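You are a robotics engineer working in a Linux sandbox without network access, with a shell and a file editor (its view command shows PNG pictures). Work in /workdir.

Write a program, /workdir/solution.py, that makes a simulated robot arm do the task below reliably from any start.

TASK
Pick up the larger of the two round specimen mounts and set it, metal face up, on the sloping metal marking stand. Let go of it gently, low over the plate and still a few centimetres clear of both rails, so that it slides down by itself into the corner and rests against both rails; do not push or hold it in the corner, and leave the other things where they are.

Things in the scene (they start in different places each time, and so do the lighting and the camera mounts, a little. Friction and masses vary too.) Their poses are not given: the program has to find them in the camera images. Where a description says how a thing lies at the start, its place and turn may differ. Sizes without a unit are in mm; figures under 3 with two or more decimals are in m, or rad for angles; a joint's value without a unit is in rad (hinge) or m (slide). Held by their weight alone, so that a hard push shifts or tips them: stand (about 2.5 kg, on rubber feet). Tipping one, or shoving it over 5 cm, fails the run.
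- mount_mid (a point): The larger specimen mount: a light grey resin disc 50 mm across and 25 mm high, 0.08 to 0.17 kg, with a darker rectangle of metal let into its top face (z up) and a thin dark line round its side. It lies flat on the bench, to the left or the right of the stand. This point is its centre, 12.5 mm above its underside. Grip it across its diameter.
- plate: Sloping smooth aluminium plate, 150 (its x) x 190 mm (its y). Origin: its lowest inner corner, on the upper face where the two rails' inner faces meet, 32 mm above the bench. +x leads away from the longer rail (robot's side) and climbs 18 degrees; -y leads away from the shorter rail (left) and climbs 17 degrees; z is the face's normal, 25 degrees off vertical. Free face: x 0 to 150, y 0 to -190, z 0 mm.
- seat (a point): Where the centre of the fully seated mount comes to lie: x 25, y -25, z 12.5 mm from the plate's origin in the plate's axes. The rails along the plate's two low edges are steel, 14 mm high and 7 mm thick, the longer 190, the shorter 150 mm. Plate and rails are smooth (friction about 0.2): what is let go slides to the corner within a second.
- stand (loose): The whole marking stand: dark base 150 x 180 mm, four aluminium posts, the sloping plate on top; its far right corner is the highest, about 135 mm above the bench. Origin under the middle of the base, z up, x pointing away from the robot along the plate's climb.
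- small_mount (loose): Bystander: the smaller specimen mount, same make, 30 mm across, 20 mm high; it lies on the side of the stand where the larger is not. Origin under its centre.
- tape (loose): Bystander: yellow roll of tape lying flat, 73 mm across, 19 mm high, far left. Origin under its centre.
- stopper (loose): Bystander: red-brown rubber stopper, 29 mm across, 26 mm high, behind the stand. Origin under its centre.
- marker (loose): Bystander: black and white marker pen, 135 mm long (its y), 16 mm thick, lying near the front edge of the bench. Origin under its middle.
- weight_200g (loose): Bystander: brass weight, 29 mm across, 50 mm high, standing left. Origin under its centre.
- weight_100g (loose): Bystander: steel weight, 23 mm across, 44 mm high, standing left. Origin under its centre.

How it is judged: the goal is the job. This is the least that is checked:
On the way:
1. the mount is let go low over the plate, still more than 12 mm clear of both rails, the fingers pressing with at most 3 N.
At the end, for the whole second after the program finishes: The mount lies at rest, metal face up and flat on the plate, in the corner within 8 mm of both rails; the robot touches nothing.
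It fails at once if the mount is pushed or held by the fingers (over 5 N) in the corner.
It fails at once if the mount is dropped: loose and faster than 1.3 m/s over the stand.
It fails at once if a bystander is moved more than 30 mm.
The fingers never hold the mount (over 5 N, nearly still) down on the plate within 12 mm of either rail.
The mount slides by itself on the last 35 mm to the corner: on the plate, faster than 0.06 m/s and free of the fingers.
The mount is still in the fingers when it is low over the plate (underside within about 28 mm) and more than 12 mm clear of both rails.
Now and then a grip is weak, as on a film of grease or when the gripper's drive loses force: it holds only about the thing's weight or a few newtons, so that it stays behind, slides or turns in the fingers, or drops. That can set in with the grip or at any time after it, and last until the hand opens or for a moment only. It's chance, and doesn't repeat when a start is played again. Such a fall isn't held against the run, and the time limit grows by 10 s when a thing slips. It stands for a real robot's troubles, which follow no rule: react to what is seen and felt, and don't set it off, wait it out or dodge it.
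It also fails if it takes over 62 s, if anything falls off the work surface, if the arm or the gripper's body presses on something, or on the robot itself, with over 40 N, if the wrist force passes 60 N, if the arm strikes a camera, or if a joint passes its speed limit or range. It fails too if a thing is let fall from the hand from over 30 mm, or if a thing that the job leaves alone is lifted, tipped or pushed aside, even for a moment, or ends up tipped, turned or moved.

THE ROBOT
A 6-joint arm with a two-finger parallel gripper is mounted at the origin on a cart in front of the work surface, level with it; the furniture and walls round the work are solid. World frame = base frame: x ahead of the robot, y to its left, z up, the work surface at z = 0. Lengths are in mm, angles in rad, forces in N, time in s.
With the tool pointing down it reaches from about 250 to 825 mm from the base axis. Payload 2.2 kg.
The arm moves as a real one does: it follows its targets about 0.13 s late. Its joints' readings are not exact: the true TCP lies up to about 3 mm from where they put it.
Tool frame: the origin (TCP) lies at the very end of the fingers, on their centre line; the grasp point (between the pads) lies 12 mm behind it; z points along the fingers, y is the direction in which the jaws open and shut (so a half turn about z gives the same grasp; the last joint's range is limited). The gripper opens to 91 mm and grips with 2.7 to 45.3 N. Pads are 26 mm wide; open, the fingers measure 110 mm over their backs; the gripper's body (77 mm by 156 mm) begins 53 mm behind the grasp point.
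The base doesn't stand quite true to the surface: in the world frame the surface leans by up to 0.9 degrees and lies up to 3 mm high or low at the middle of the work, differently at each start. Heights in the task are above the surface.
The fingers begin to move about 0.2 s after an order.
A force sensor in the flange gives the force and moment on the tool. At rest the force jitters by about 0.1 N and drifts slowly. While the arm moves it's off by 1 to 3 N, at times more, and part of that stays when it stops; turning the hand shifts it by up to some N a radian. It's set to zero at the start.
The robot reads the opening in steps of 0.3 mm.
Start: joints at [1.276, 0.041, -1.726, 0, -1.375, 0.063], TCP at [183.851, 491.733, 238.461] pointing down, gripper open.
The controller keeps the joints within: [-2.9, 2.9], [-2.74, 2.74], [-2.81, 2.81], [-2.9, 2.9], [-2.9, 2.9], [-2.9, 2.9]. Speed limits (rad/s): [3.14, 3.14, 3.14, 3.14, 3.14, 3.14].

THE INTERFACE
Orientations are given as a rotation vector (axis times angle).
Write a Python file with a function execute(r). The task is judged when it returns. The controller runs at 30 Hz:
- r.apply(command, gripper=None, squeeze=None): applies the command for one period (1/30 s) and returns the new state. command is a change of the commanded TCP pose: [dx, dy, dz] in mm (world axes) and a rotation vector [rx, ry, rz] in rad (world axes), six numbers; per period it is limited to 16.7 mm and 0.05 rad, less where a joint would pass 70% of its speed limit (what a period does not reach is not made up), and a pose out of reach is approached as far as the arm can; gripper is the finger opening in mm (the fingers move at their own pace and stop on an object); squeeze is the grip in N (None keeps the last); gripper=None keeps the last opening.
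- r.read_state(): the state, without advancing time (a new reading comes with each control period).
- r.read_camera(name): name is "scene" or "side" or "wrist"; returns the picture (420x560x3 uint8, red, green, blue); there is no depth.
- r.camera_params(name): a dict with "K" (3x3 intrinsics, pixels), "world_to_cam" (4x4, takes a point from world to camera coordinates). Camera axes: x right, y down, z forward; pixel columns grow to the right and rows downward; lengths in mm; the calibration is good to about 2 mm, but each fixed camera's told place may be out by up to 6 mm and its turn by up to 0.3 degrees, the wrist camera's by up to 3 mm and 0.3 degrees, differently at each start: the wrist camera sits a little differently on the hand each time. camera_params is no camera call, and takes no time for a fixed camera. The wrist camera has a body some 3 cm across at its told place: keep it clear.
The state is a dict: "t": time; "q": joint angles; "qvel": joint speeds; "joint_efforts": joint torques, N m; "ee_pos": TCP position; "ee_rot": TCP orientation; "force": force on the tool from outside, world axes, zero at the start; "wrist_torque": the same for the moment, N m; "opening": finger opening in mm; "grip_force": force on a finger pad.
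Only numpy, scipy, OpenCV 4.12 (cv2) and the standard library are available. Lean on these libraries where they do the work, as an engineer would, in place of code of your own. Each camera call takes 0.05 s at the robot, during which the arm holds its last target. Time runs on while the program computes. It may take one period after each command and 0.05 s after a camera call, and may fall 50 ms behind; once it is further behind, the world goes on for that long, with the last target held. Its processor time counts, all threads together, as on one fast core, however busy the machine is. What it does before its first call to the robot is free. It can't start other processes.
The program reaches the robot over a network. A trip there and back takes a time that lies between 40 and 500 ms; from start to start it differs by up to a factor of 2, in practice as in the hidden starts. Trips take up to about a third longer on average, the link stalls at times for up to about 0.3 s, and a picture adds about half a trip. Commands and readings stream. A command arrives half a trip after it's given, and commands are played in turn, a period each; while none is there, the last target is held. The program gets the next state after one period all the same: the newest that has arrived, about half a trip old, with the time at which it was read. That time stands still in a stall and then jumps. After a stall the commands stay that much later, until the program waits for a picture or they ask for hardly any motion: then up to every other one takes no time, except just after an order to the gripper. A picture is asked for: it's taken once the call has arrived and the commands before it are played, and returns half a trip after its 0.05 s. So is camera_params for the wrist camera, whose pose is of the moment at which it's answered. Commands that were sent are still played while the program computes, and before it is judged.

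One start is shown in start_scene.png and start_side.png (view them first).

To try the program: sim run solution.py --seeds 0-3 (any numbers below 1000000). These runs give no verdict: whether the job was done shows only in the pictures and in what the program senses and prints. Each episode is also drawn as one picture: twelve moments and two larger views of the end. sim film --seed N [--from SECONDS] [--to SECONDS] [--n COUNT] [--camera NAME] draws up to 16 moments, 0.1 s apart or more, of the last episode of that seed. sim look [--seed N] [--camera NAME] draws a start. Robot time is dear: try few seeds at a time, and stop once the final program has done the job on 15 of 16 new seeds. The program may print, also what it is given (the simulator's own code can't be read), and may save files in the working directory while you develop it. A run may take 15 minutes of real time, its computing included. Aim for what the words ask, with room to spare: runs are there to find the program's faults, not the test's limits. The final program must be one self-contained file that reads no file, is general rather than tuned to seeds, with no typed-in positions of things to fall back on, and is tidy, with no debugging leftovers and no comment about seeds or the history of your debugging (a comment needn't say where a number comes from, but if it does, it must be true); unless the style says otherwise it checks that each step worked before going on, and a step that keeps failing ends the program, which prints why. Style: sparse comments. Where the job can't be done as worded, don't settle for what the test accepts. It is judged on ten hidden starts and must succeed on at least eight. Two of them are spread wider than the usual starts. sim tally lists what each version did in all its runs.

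View /workdir/start_scene.png

View /workdir/start_side.png

```bash
cd /workdir; ls -la; sim --help; sim run --help; sim look --help; sim film --help; nproc; python3 -c "import cv2,scipy,numpy;print(cv2.__version__,scipy.__version__,numpy.__version__)"
```

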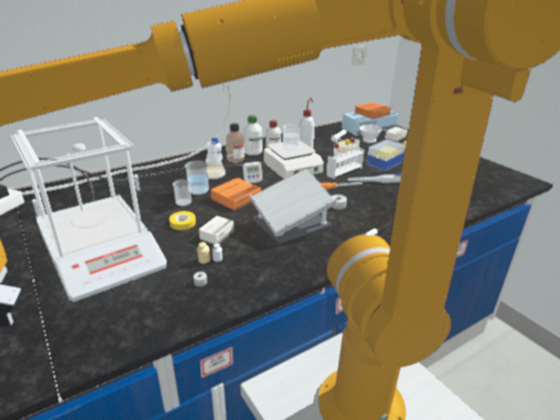

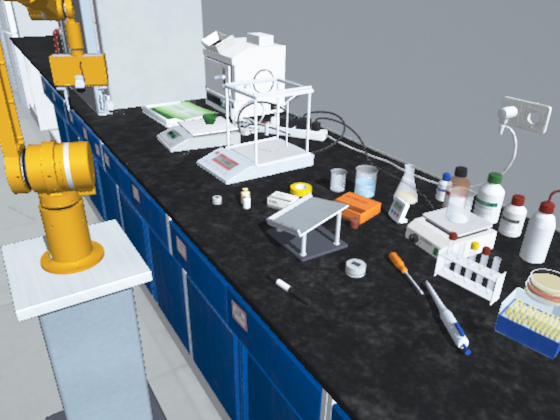

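```text
total 668
drwxr-xr-x  3 agent agent   4096 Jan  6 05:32 .
drwxr-xr-x 23 root  root    4096 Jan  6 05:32 ..
drwxr-xr-x  2 agent agent   4096 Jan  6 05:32 pics
-rw-r--r--  1 agent agent 351742 Jan  1  1970 start_scene.png
-rw-r--r--  1 agent agent 318359 Jan  1  1970 start_side.png
usage: sim [-h] {run,look,film,tally} ...

positional arguments:
  {run,look,film,tally}

options:
  -h, --help            show this help message and exit
usage: sim run [-h] [--seeds SEEDS] [--film] program

positional arguments:
  program

options:
  -h, --help     show this help message and exit
  --seeds SEEDS
  --film
usage: sim look [-h] [--seed SEED] [--camera CAMERA]

options:
  -h, --help       show this help message and exit
  --seed SEED
  --camera CAMERA
usage: sim film [-h] [--seed SEED] [--from START] [--to STOP] [--n N]
                [--camera CAMERA]

options:
  -h, --help       show this help message and exit
  --seed SEED
  --from START
  --to STOP
  --n N
  --camera CAMERA
4
4.12.0 1.16.1 2.3.5
```

```bash
cd /workdir; for s in 0 1 2 3; do sim look --seed $s; done; sim look --seed 0 --camera wrist; ls pics
```

```text
picture: /workdir/pics/look_1.png
picture: /workdir/pics/look_2.png
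picture: /workdir/pics/look_3.png
picture: /workdir/pics/look_4.png
picture: /workdir/pics/look_5.png
look_1.png
look_2.png
look_3.png
look_4.png
look_5.png
```

View /workdir/pics/look_1.png

View /workdir/pics/look_2.png

View /workdir/pics/look_3.png

View /workdir/pics/look_5.png

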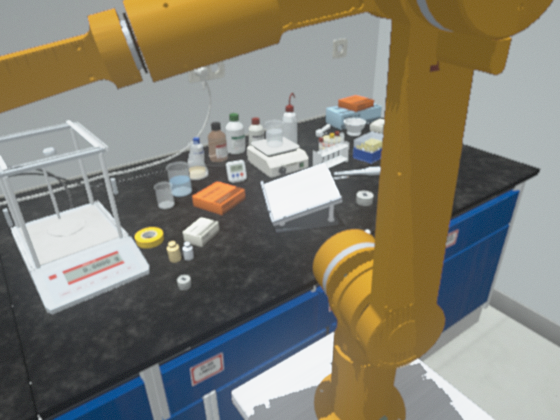

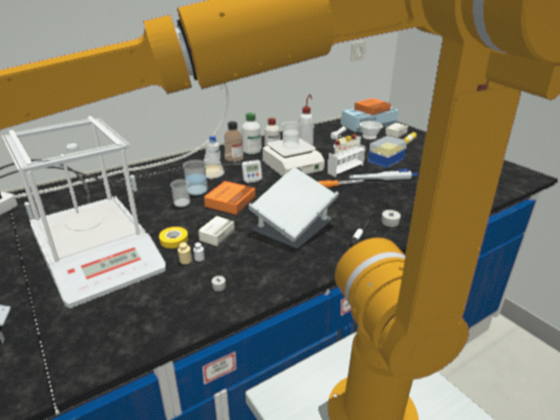

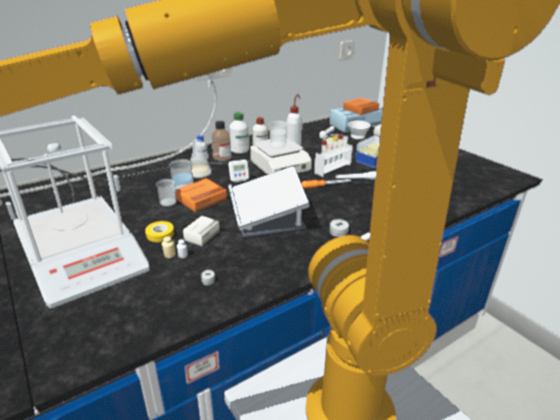

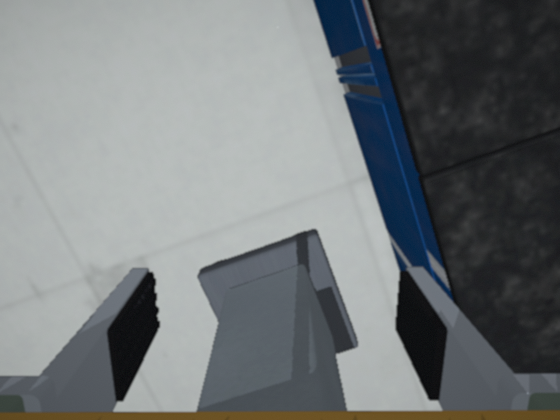

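```bash
cd /workdir; mkdir -p dev; cat > dev/p0.py <<'E'
import numpy as np, cv2
def execute(r):
    np.set_printoptions(precision=3,suppress=True)
    s=r.read_state(); print(s)
    for n in ("scene","side","wrist"):
        print(n,r.camera_params(n)); print(r.read_state()['t'])
    for n in ("scene","side","wrist"):
        r.read_camera(n); print(r.read_state()['t'])
    for i in range(10):
        s=r.apply([0,0,2,0,0,0]); print(s['t'],s['ee_pos'])
    for i in range(20):
        s=r.apply([0,0,0,0,0,0]); print(s['t'],s['ee_pos'])
E
sim run dev/p0.py --seeds 0
```

```text
seed 0: ran (4.65 s)
  peaks (forces smoothed over 0.04 s; joint_speed as a share of its limit): {'wrist_N': 0.56, 'joint_speed': 0.04}
  printed:
    {'t': 0.0, 'q': array([ 1.276,  0.042, -1.727,  0.   , -1.375,  0.063]), 'qvel': array([ 0.001, -0.001, -0.003, -0.001, -0.002, -0.   ]), 'joint_efforts': array([ -0.001, -13.835,  12.732,  -0.481,  -0.036,   0.011]), 'ee_pos': array([183.701, 491.373, 237.64 ]), 'ee_rot': array([ 2.581,  1.79 , -0.002]), 'force': array([0., 0., 0.]), 'wrist_torque': array([-0., -0.,  0.]), 'grip_force': 0.0, 'opening': 91.35}
    scene {'K': array([[427.822,   0.   , 272.583],
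           [  0.   , 427.822, 210.087],
           [  0.   ,   0.   ,   1.   ]]), 'world_to_cam': array([[ -0.572,  -0.82 ,  -0.031, 139.083],
           [ -0.401,   0.312,  -0.861, 327.168],
           [  0.716,  -0.48 ,  -0.507, 716.535],
           [  0.   ,   0.   ,   0.   ,   1.   ]])}
    0.0
    side {'K': array([[477.096,   0.   , 287.004],
           [  0.   , 477.096, 212.928],
           [  0.   ,   0.   ,   1.   ]]), 'world_to_cam': array([[   0.815,   -0.579,   -0.027, -550.895],
           [  -0.27 ,   -0.338,   -0.902,  142.32 ],
           [   0.513,    0.742,   -0.431, 1208.269],
           [   0.   ,    0.   ,    0.   ,    1.   ]])}
    0.0
    wrist {'K': array([[434.396,   0.   , 280.77 ],
           [  0.   , 434.396, 212.229],
           [  0.   ,   0.   ,   1.   ]]), 'world_to_cam': array([[  0.937,  -0.35 ,   0.001,  -2.779],
           [ -0.335,  -0.897,   0.289, 465.688],
           [ -0.1  ,  -0.271,  -0.957, 546.76 ],
           [  0.   ,   0.   ,   0.   ,   1.   ]])}
    0.2083
    0.775
    1.3917
    1.95
    1.9833 [183.7   491.371 237.638]
    2.025 [183.701 491.371 237.636]
    2.0583 [183.699 491.372 237.637]
    2.0917 [183.7   491.373 237.638]
    2.125 [183.699 491.372 237.638]
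    2.125 [183.699 491.372 237.638]
    2.1583 [183.701 491.372 237.637]
    2.1917 [183.701 491.37  237.635]
    2.225 [183.7   491.374 237.639]
    2.2583 [183.698 491.373 237.637]
    2.275 [183.701 491.374 237.639]
    2.3083 [183.7   491.373 237.637]
    2.3417 [183.701 491.373 237.639]
    2.375 [183.699 491.373 237.638]
    2.4417 [183.596 491.046 237.654]
    2.475 [183.395 490.362 238.089]
    2.5083 [183.288 490.026 239.212]
    2.525 [183.286 490.012 240.064]
    2.5333 [183.293 490.033 240.545]
    2.5667 [183.355 490.238 242.762]
    2.6 [183.445 490.543 245.296]
    2.6333 [183.54  490.847 247.942]
    2.7333 [183.785 491.653 255.031]
    2.7667 [183.847 491.854 256.44 ]
    2.7917 [183.869 491.925 257.133]
    2.7917 [183.869 491.925 257.133]
    2.8 [183.87  491.932 257.305]
    2.8333 [183.861 491.908 257.751]
    2.8667 [183.837 491.83  257.933]
    2.9 [183.812 491.743 257.98 ]
seed 0 drawn, picture: /workdir/pics/film_1_0.png
1 run
```

```bash
cd /workdir; cat > dev/a.py <<'E'
import numpy as np
K=np.array([[427.822,0,272.583],[0,427.822,210.087],[0,0,1]])
T=np.array([[-0.572,-0.82,-0.031,139.083],[-0.401,0.312,-0.861,327.168],[0.716,-0.48,-0.507,716.535]])
c=-T[:,:3].T@T[:,3];print(c)
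def bp(u,v,z):
    d=T[:,:3].T@np.linalg.solve(K,[u,v,1]);return (c+d*(z-c[2])/d[2]).round()
for n,a in dict(big=(365,195,25),small=(184,280,20),corner=(272,221,40),tape=(149,235,19),w=(174,260,0),bal1=(50,303,0),bal2=(148,270,0),edge=(200,335,0),org=(220,195,30),bottle=(236,150,0)).items():print(n,bp(*a))
T=np.array([[0.815,-0.579,-0.027,-550.895],[-0.27,-0.338,-0.902,142.32],[0.513,0.742,-0.431,1208.269]]);print(-T[:,:3].T@T[:,3])
E
python3 dev/a.py; sim look --seed 0 --camera side;  sim look --seed 5 --camera side; sim look --seed 6 --camera side; sim look --seed 7 --camera side;sim look --seed 8 --camera side;sim look --seed 9 --camera side; python3 -c "
import cv2,numpy as np
I=[cv2.imread(f'pics/look_{i}.png') for i in range(6,12)]
cv2.imwrite('dev/m.png',np.vstack([np.hstack(I[:3]),np.hstack(I[3:])]))"
```

View /workdir/dev/m.png

```text
[-302.289216  355.908444  649.286466]
big [ 481. -507.   25.]
small [452. 102.  20.]
corner [ 512. -187.   40.]
tape [684.  97.  19.]
w [564.  80.   0.]
bal1 [585. 370.   0.]
bal2 [565. 149.   0.]
edge [298. 141.   0.]
org [ 746. -155.   30.]
bottle [1088. -412.    0.]
[ -132.436172 -1167.399643   634.262414]
picture: /workdir/pics/look_6.png
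picture: /workdir/pics/look_7.png
picture: /workdir/pics/look_8.png
picture: /workdir/pics/look_9.png
picture: /workdir/pics/look_10.png
picture: /workdir/pics/look_11.png
```

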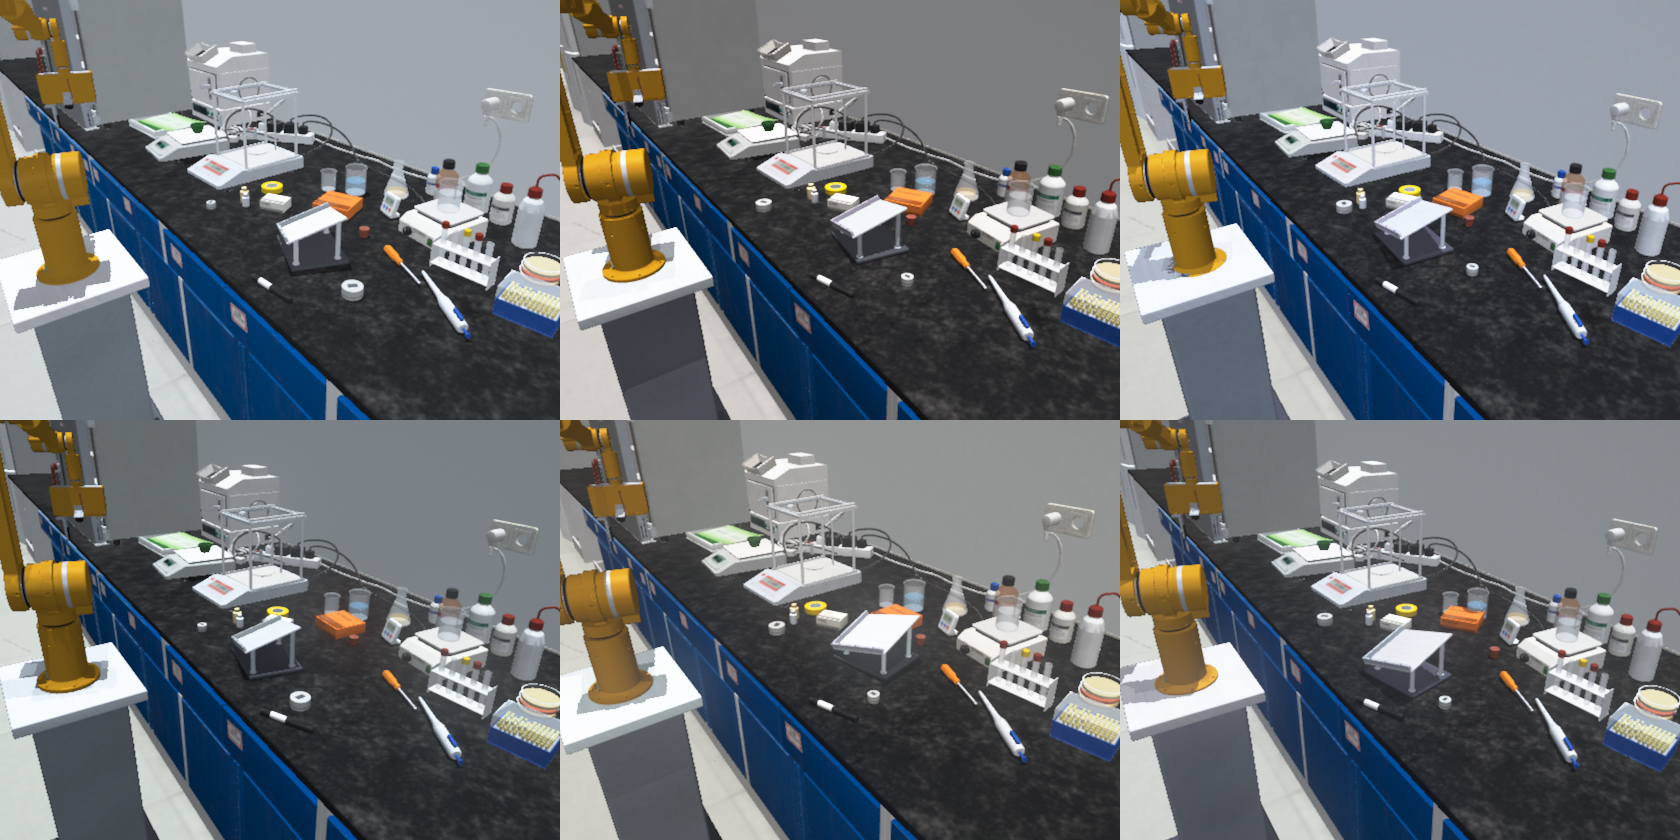

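```bash
cd /workdir; cat > dev/p1.py <<'E'
import numpy as np, cv2, pickle, time, os
from scipy.spatial.transform import Rotation as Ro
def down(yaw): return Ro.from_euler('z',yaw)*Ro.from_euler('x',np.pi)
def execute(r):
    s=r.read_state(); P=[s['ee_pos'].copy(),Ro.from_rotvec(s['ee_rot'])]; D=[]; L=[]
    def move(p,R,v=350):
        d=np.array(p)-P[0]; w=(R*P[1].inv()).as_rotvec()
        n=int(30*max(1.6*np.linalg.norm(d)/v,1.6*np.linalg.norm(w)/1.2,.5))
        u=np.linspace(0,1,n+1); u=u*u*(3-2*u)
        for k in np.diff(u): L.append(r.apply(np.r_[d*k,w*k]))
        for k in range(8): L.append(r.apply(np.zeros(6)))
        P[:]=np.array(p,float),R
    def snap(n):
        im=r.read_camera(n); c=r.camera_params(n); s=r.read_state(); D.append((n,im,c,s)); print(n,s['t'],s['ee_pos'].round(1),P[0],s['q'].round(2),s['force'].round(1))
    snap('side');snap('scene')
    move([440,90,170],down(0));snap('wrist')
    move([590,-260,280],down(-.5));snap('wrist')
    move([480,-490,200],down(-.7));snap('wrist')
    k=len([f for f in os.listdir('dev') if f.startswith('d1_')])
    pickle.dump((D,L),open(f'dev/d1_{k}.pkl','wb'))
E
sim run dev/p1.py --seeds 0; sim run dev/p1.py --seeds 5;sim run dev/p1.py --seeds 8; ls dev; python3 -c "
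import cv2,numpy as np,pickle
cv2.imwrite('dev/m.png',np.vstack([np.hstack([d[1][...,::-1] for d in pickle.load(open(f'dev/d1_{k}.pkl','rb'))[0][2:]]) for k in range(3)]))"
```

View /workdir/dev/m.png

```text
seed 0: ran (11.38 s)
  peaks (forces smoothed over 0.04 s; joint_speed as a share of its limit): {'wrist_N': 1.12, 'joint_speed': 0.24}
  printed:
    side 0.3917 [183.7 491.4 237.6] [183.70106644 491.37337365 237.64041928] [ 1.28  0.04 -1.73  0.   -1.37  0.06] [ 0.1  0.  -0. ]
    scene 1.0167 [183.7 491.4 237.6] [183.70106644 491.37337365 237.64041928] [ 1.28  0.04 -1.73  0.   -1.37  0.06] [-0.2 -0.3 -0.2]
    wrist 4.4083 [440.   90.6 170.8] [440.  90. 170.] [ 0.28 -0.11 -2.01  0.   -1.24  0.28] [ 3.4 -3.3 -0.4]
    wrist 7.525 [ 589.9 -260.1  281. ] [ 590. -260.  280.] [-0.36  0.33 -1.31 -0.   -1.5   0.14] [ 3.1 -5.7 -0.8]
    wrist 9.9167 [ 480.4 -489.4  201. ] [ 480. -490.  200.] [-0.75  0.47 -1.29  0.   -1.38 -0.05] [ 3.1 -7.4 -0.2]
seed 0 drawn, picture: /workdir/pics/film_2_0.png
1 run
seed 5: ran (10.86 s)
  peaks (forces smoothed over 0.04 s; joint_speed as a share of its limit): {'wrist_N': 1.6, 'joint_speed': 0.24}
  printed:
    side 0.475 [183.7 491.4 237.6] [183.70022967 491.37458839 237.64106911] [ 1.28  0.04 -1.73  0.   -1.37  0.06] [ 0.1 -0.1  0.1]
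    scene 0.9583 [183.7 491.4 237.6] [183.70022967 491.37458839 237.64106911] [ 1.28  0.04 -1.73  0.   -1.37  0.06] [-0.3  0.2  0.1]
    wrist 4.225 [440.   90.7 170.8] [440.  90. 170.] [ 0.28 -0.11 -2.01  0.   -1.24  0.28] [ 1.6 -1.6  0.2]
    wrist 7.1083 [ 589.9 -260.2  281.1] [ 590. -260.  280.] [-0.36  0.33 -1.31 -0.   -1.5   0.14] [ 3.1 -1.3 -0.5]
    wrist 9.425 [ 480.3 -489.5  200.8] [ 480. -490.  200.] [-0.75  0.47 -1.29  0.   -1.38 -0.05] [ 3.  -2.2  0.8]
seed 5 drawn, picture: /workdir/pics/film_3_5.png
1 run
seed 8: ran (11.47 s)
  peaks (forces smoothed over 0.04 s; joint_speed as a share of its limit): {'wrist_N': 1.41, 'joint_speed': 0.24}
  printed:
    side 0.45 [183.7 491.4 237.6] [183.69595616 491.36963644 237.64119095] [ 1.28  0.04 -1.73  0.   -1.37  0.06] [ 0.   0.2 -0. ]
    scene 1.0667 [183.7 491.4 237.6] [183.69595616 491.36963644 237.64119095] [ 1.28  0.04 -1.73  0.   -1.37  0.06] [-0.   0.1  0.1]
    wrist 4.4917 [440.   90.8 170.8] [440.  90. 170.] [ 0.28 -0.11 -2.01  0.   -1.24  0.28] [-1.7  4.5 -0.4]
    wrist 7.5417 [ 590.  -260.1  281.1] [ 590. -260.  280.] [-0.36  0.33 -1.31 -0.   -1.5   0.14] [ 0.1  6.3 -0.6]
    wrist 9.9583 [ 480.4 -489.4  201.1] [ 480. -490.  200.] [-0.75  0.47 -1.29  0.   -1.38 -0.05] [ 0.   7.8 -0.2]
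seed 8 drawn, picture: /workdir/pics/film_4_8.png
1 run
a.py
d1_0.pkl
d1_1.pkl
d1_2.pkl
m.png
p0.py
p1.py
```

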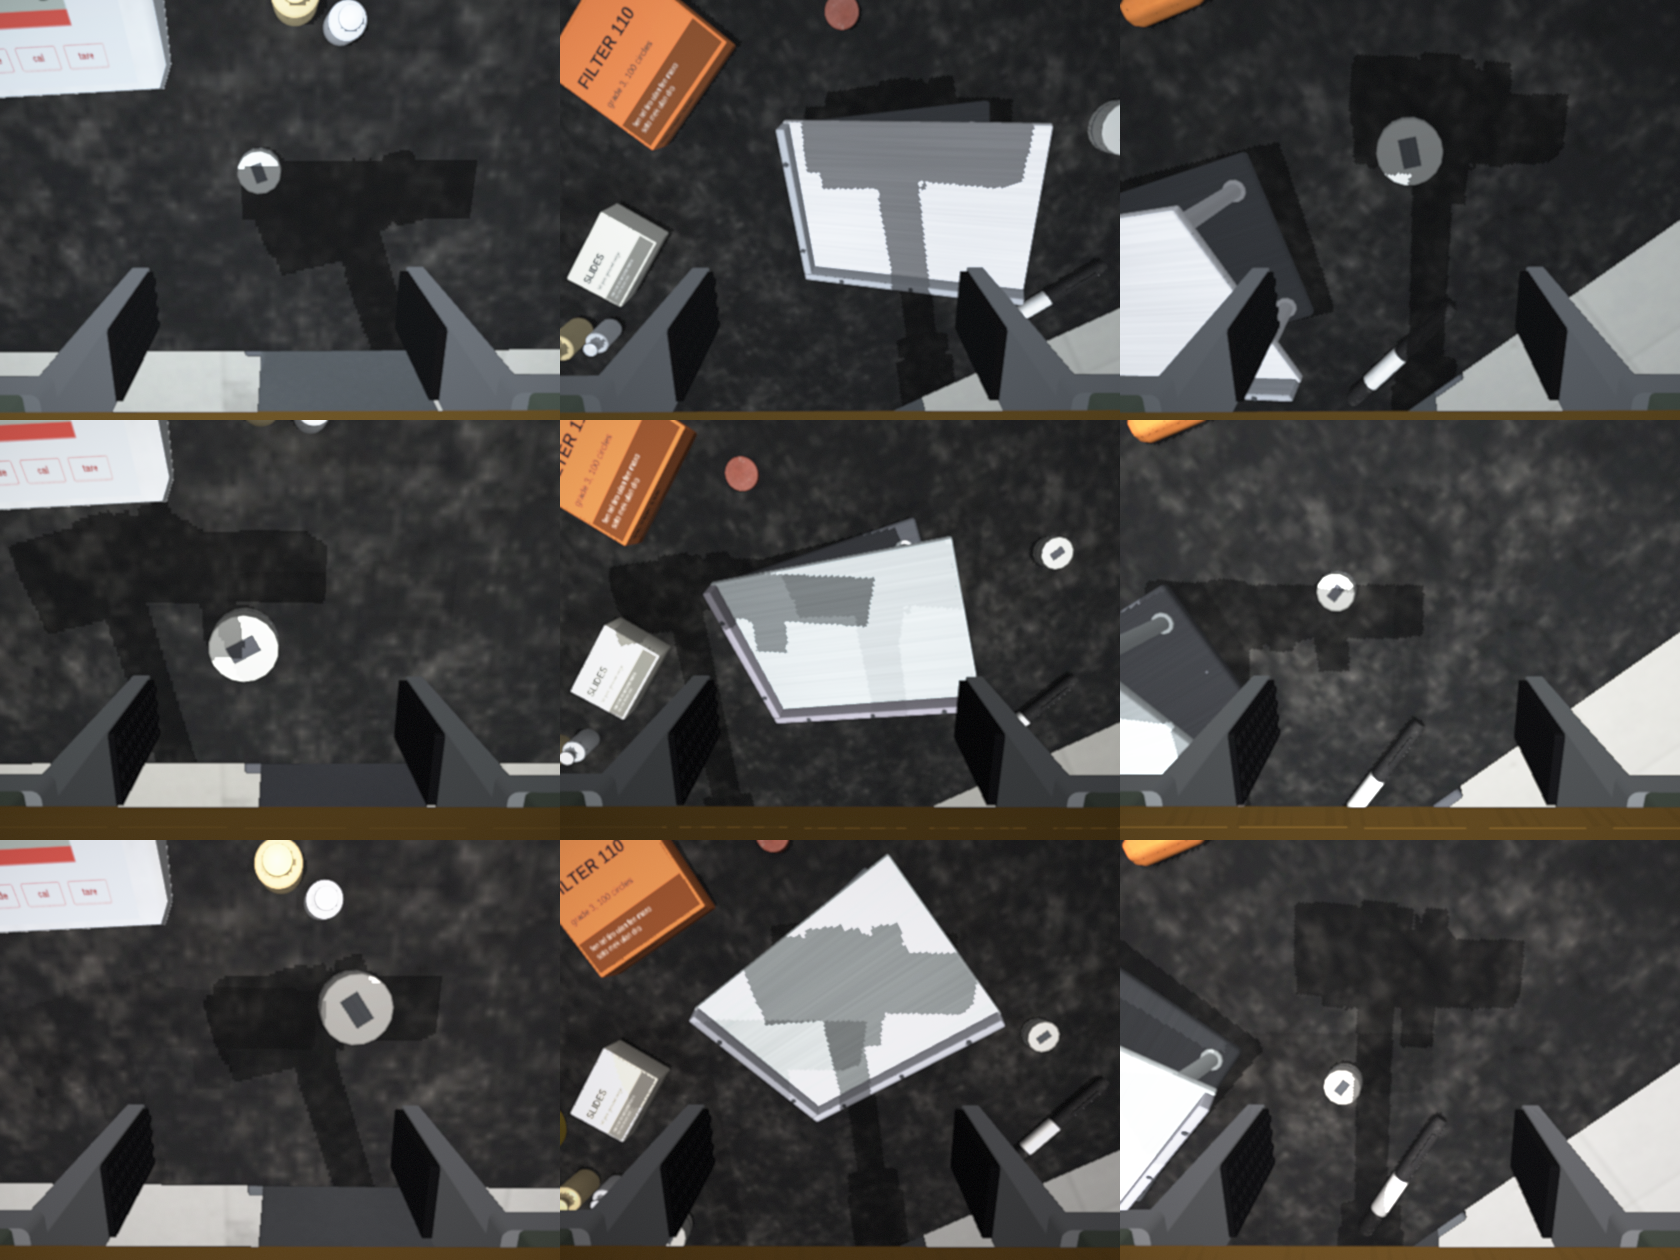

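```bash
cd /workdir; python3 -c "
import cv2,numpy as np,pickle
D=[pickle.load(open(f'dev/d1_{k}.pkl','rb'))[0] for k in range(3)]
a=[cv2.resize(D[k][3][1][y:y+280,x:x+330,::-1],None,fx=2.6,fy=2.6,interpolation=cv2.INTER_CUBIC) for k,x,y in ((0,190,70),(2,120,10))]
b=[cv2.resize(D[k][c][1][y:y+165,x:x+220,::-1],None,fx=2.6,fy=2.6,interpolation=cv2.INTER_CUBIC) for c,x,y in ((0,180,160),(1,160,140)) for k in range(3)]
cv2.imwrite('dev/m.png',np.vstack([np.hstack(a),np.hstack(b[:3]),np.hstack(b[3:])]))"
```

View /workdir/dev/m.png

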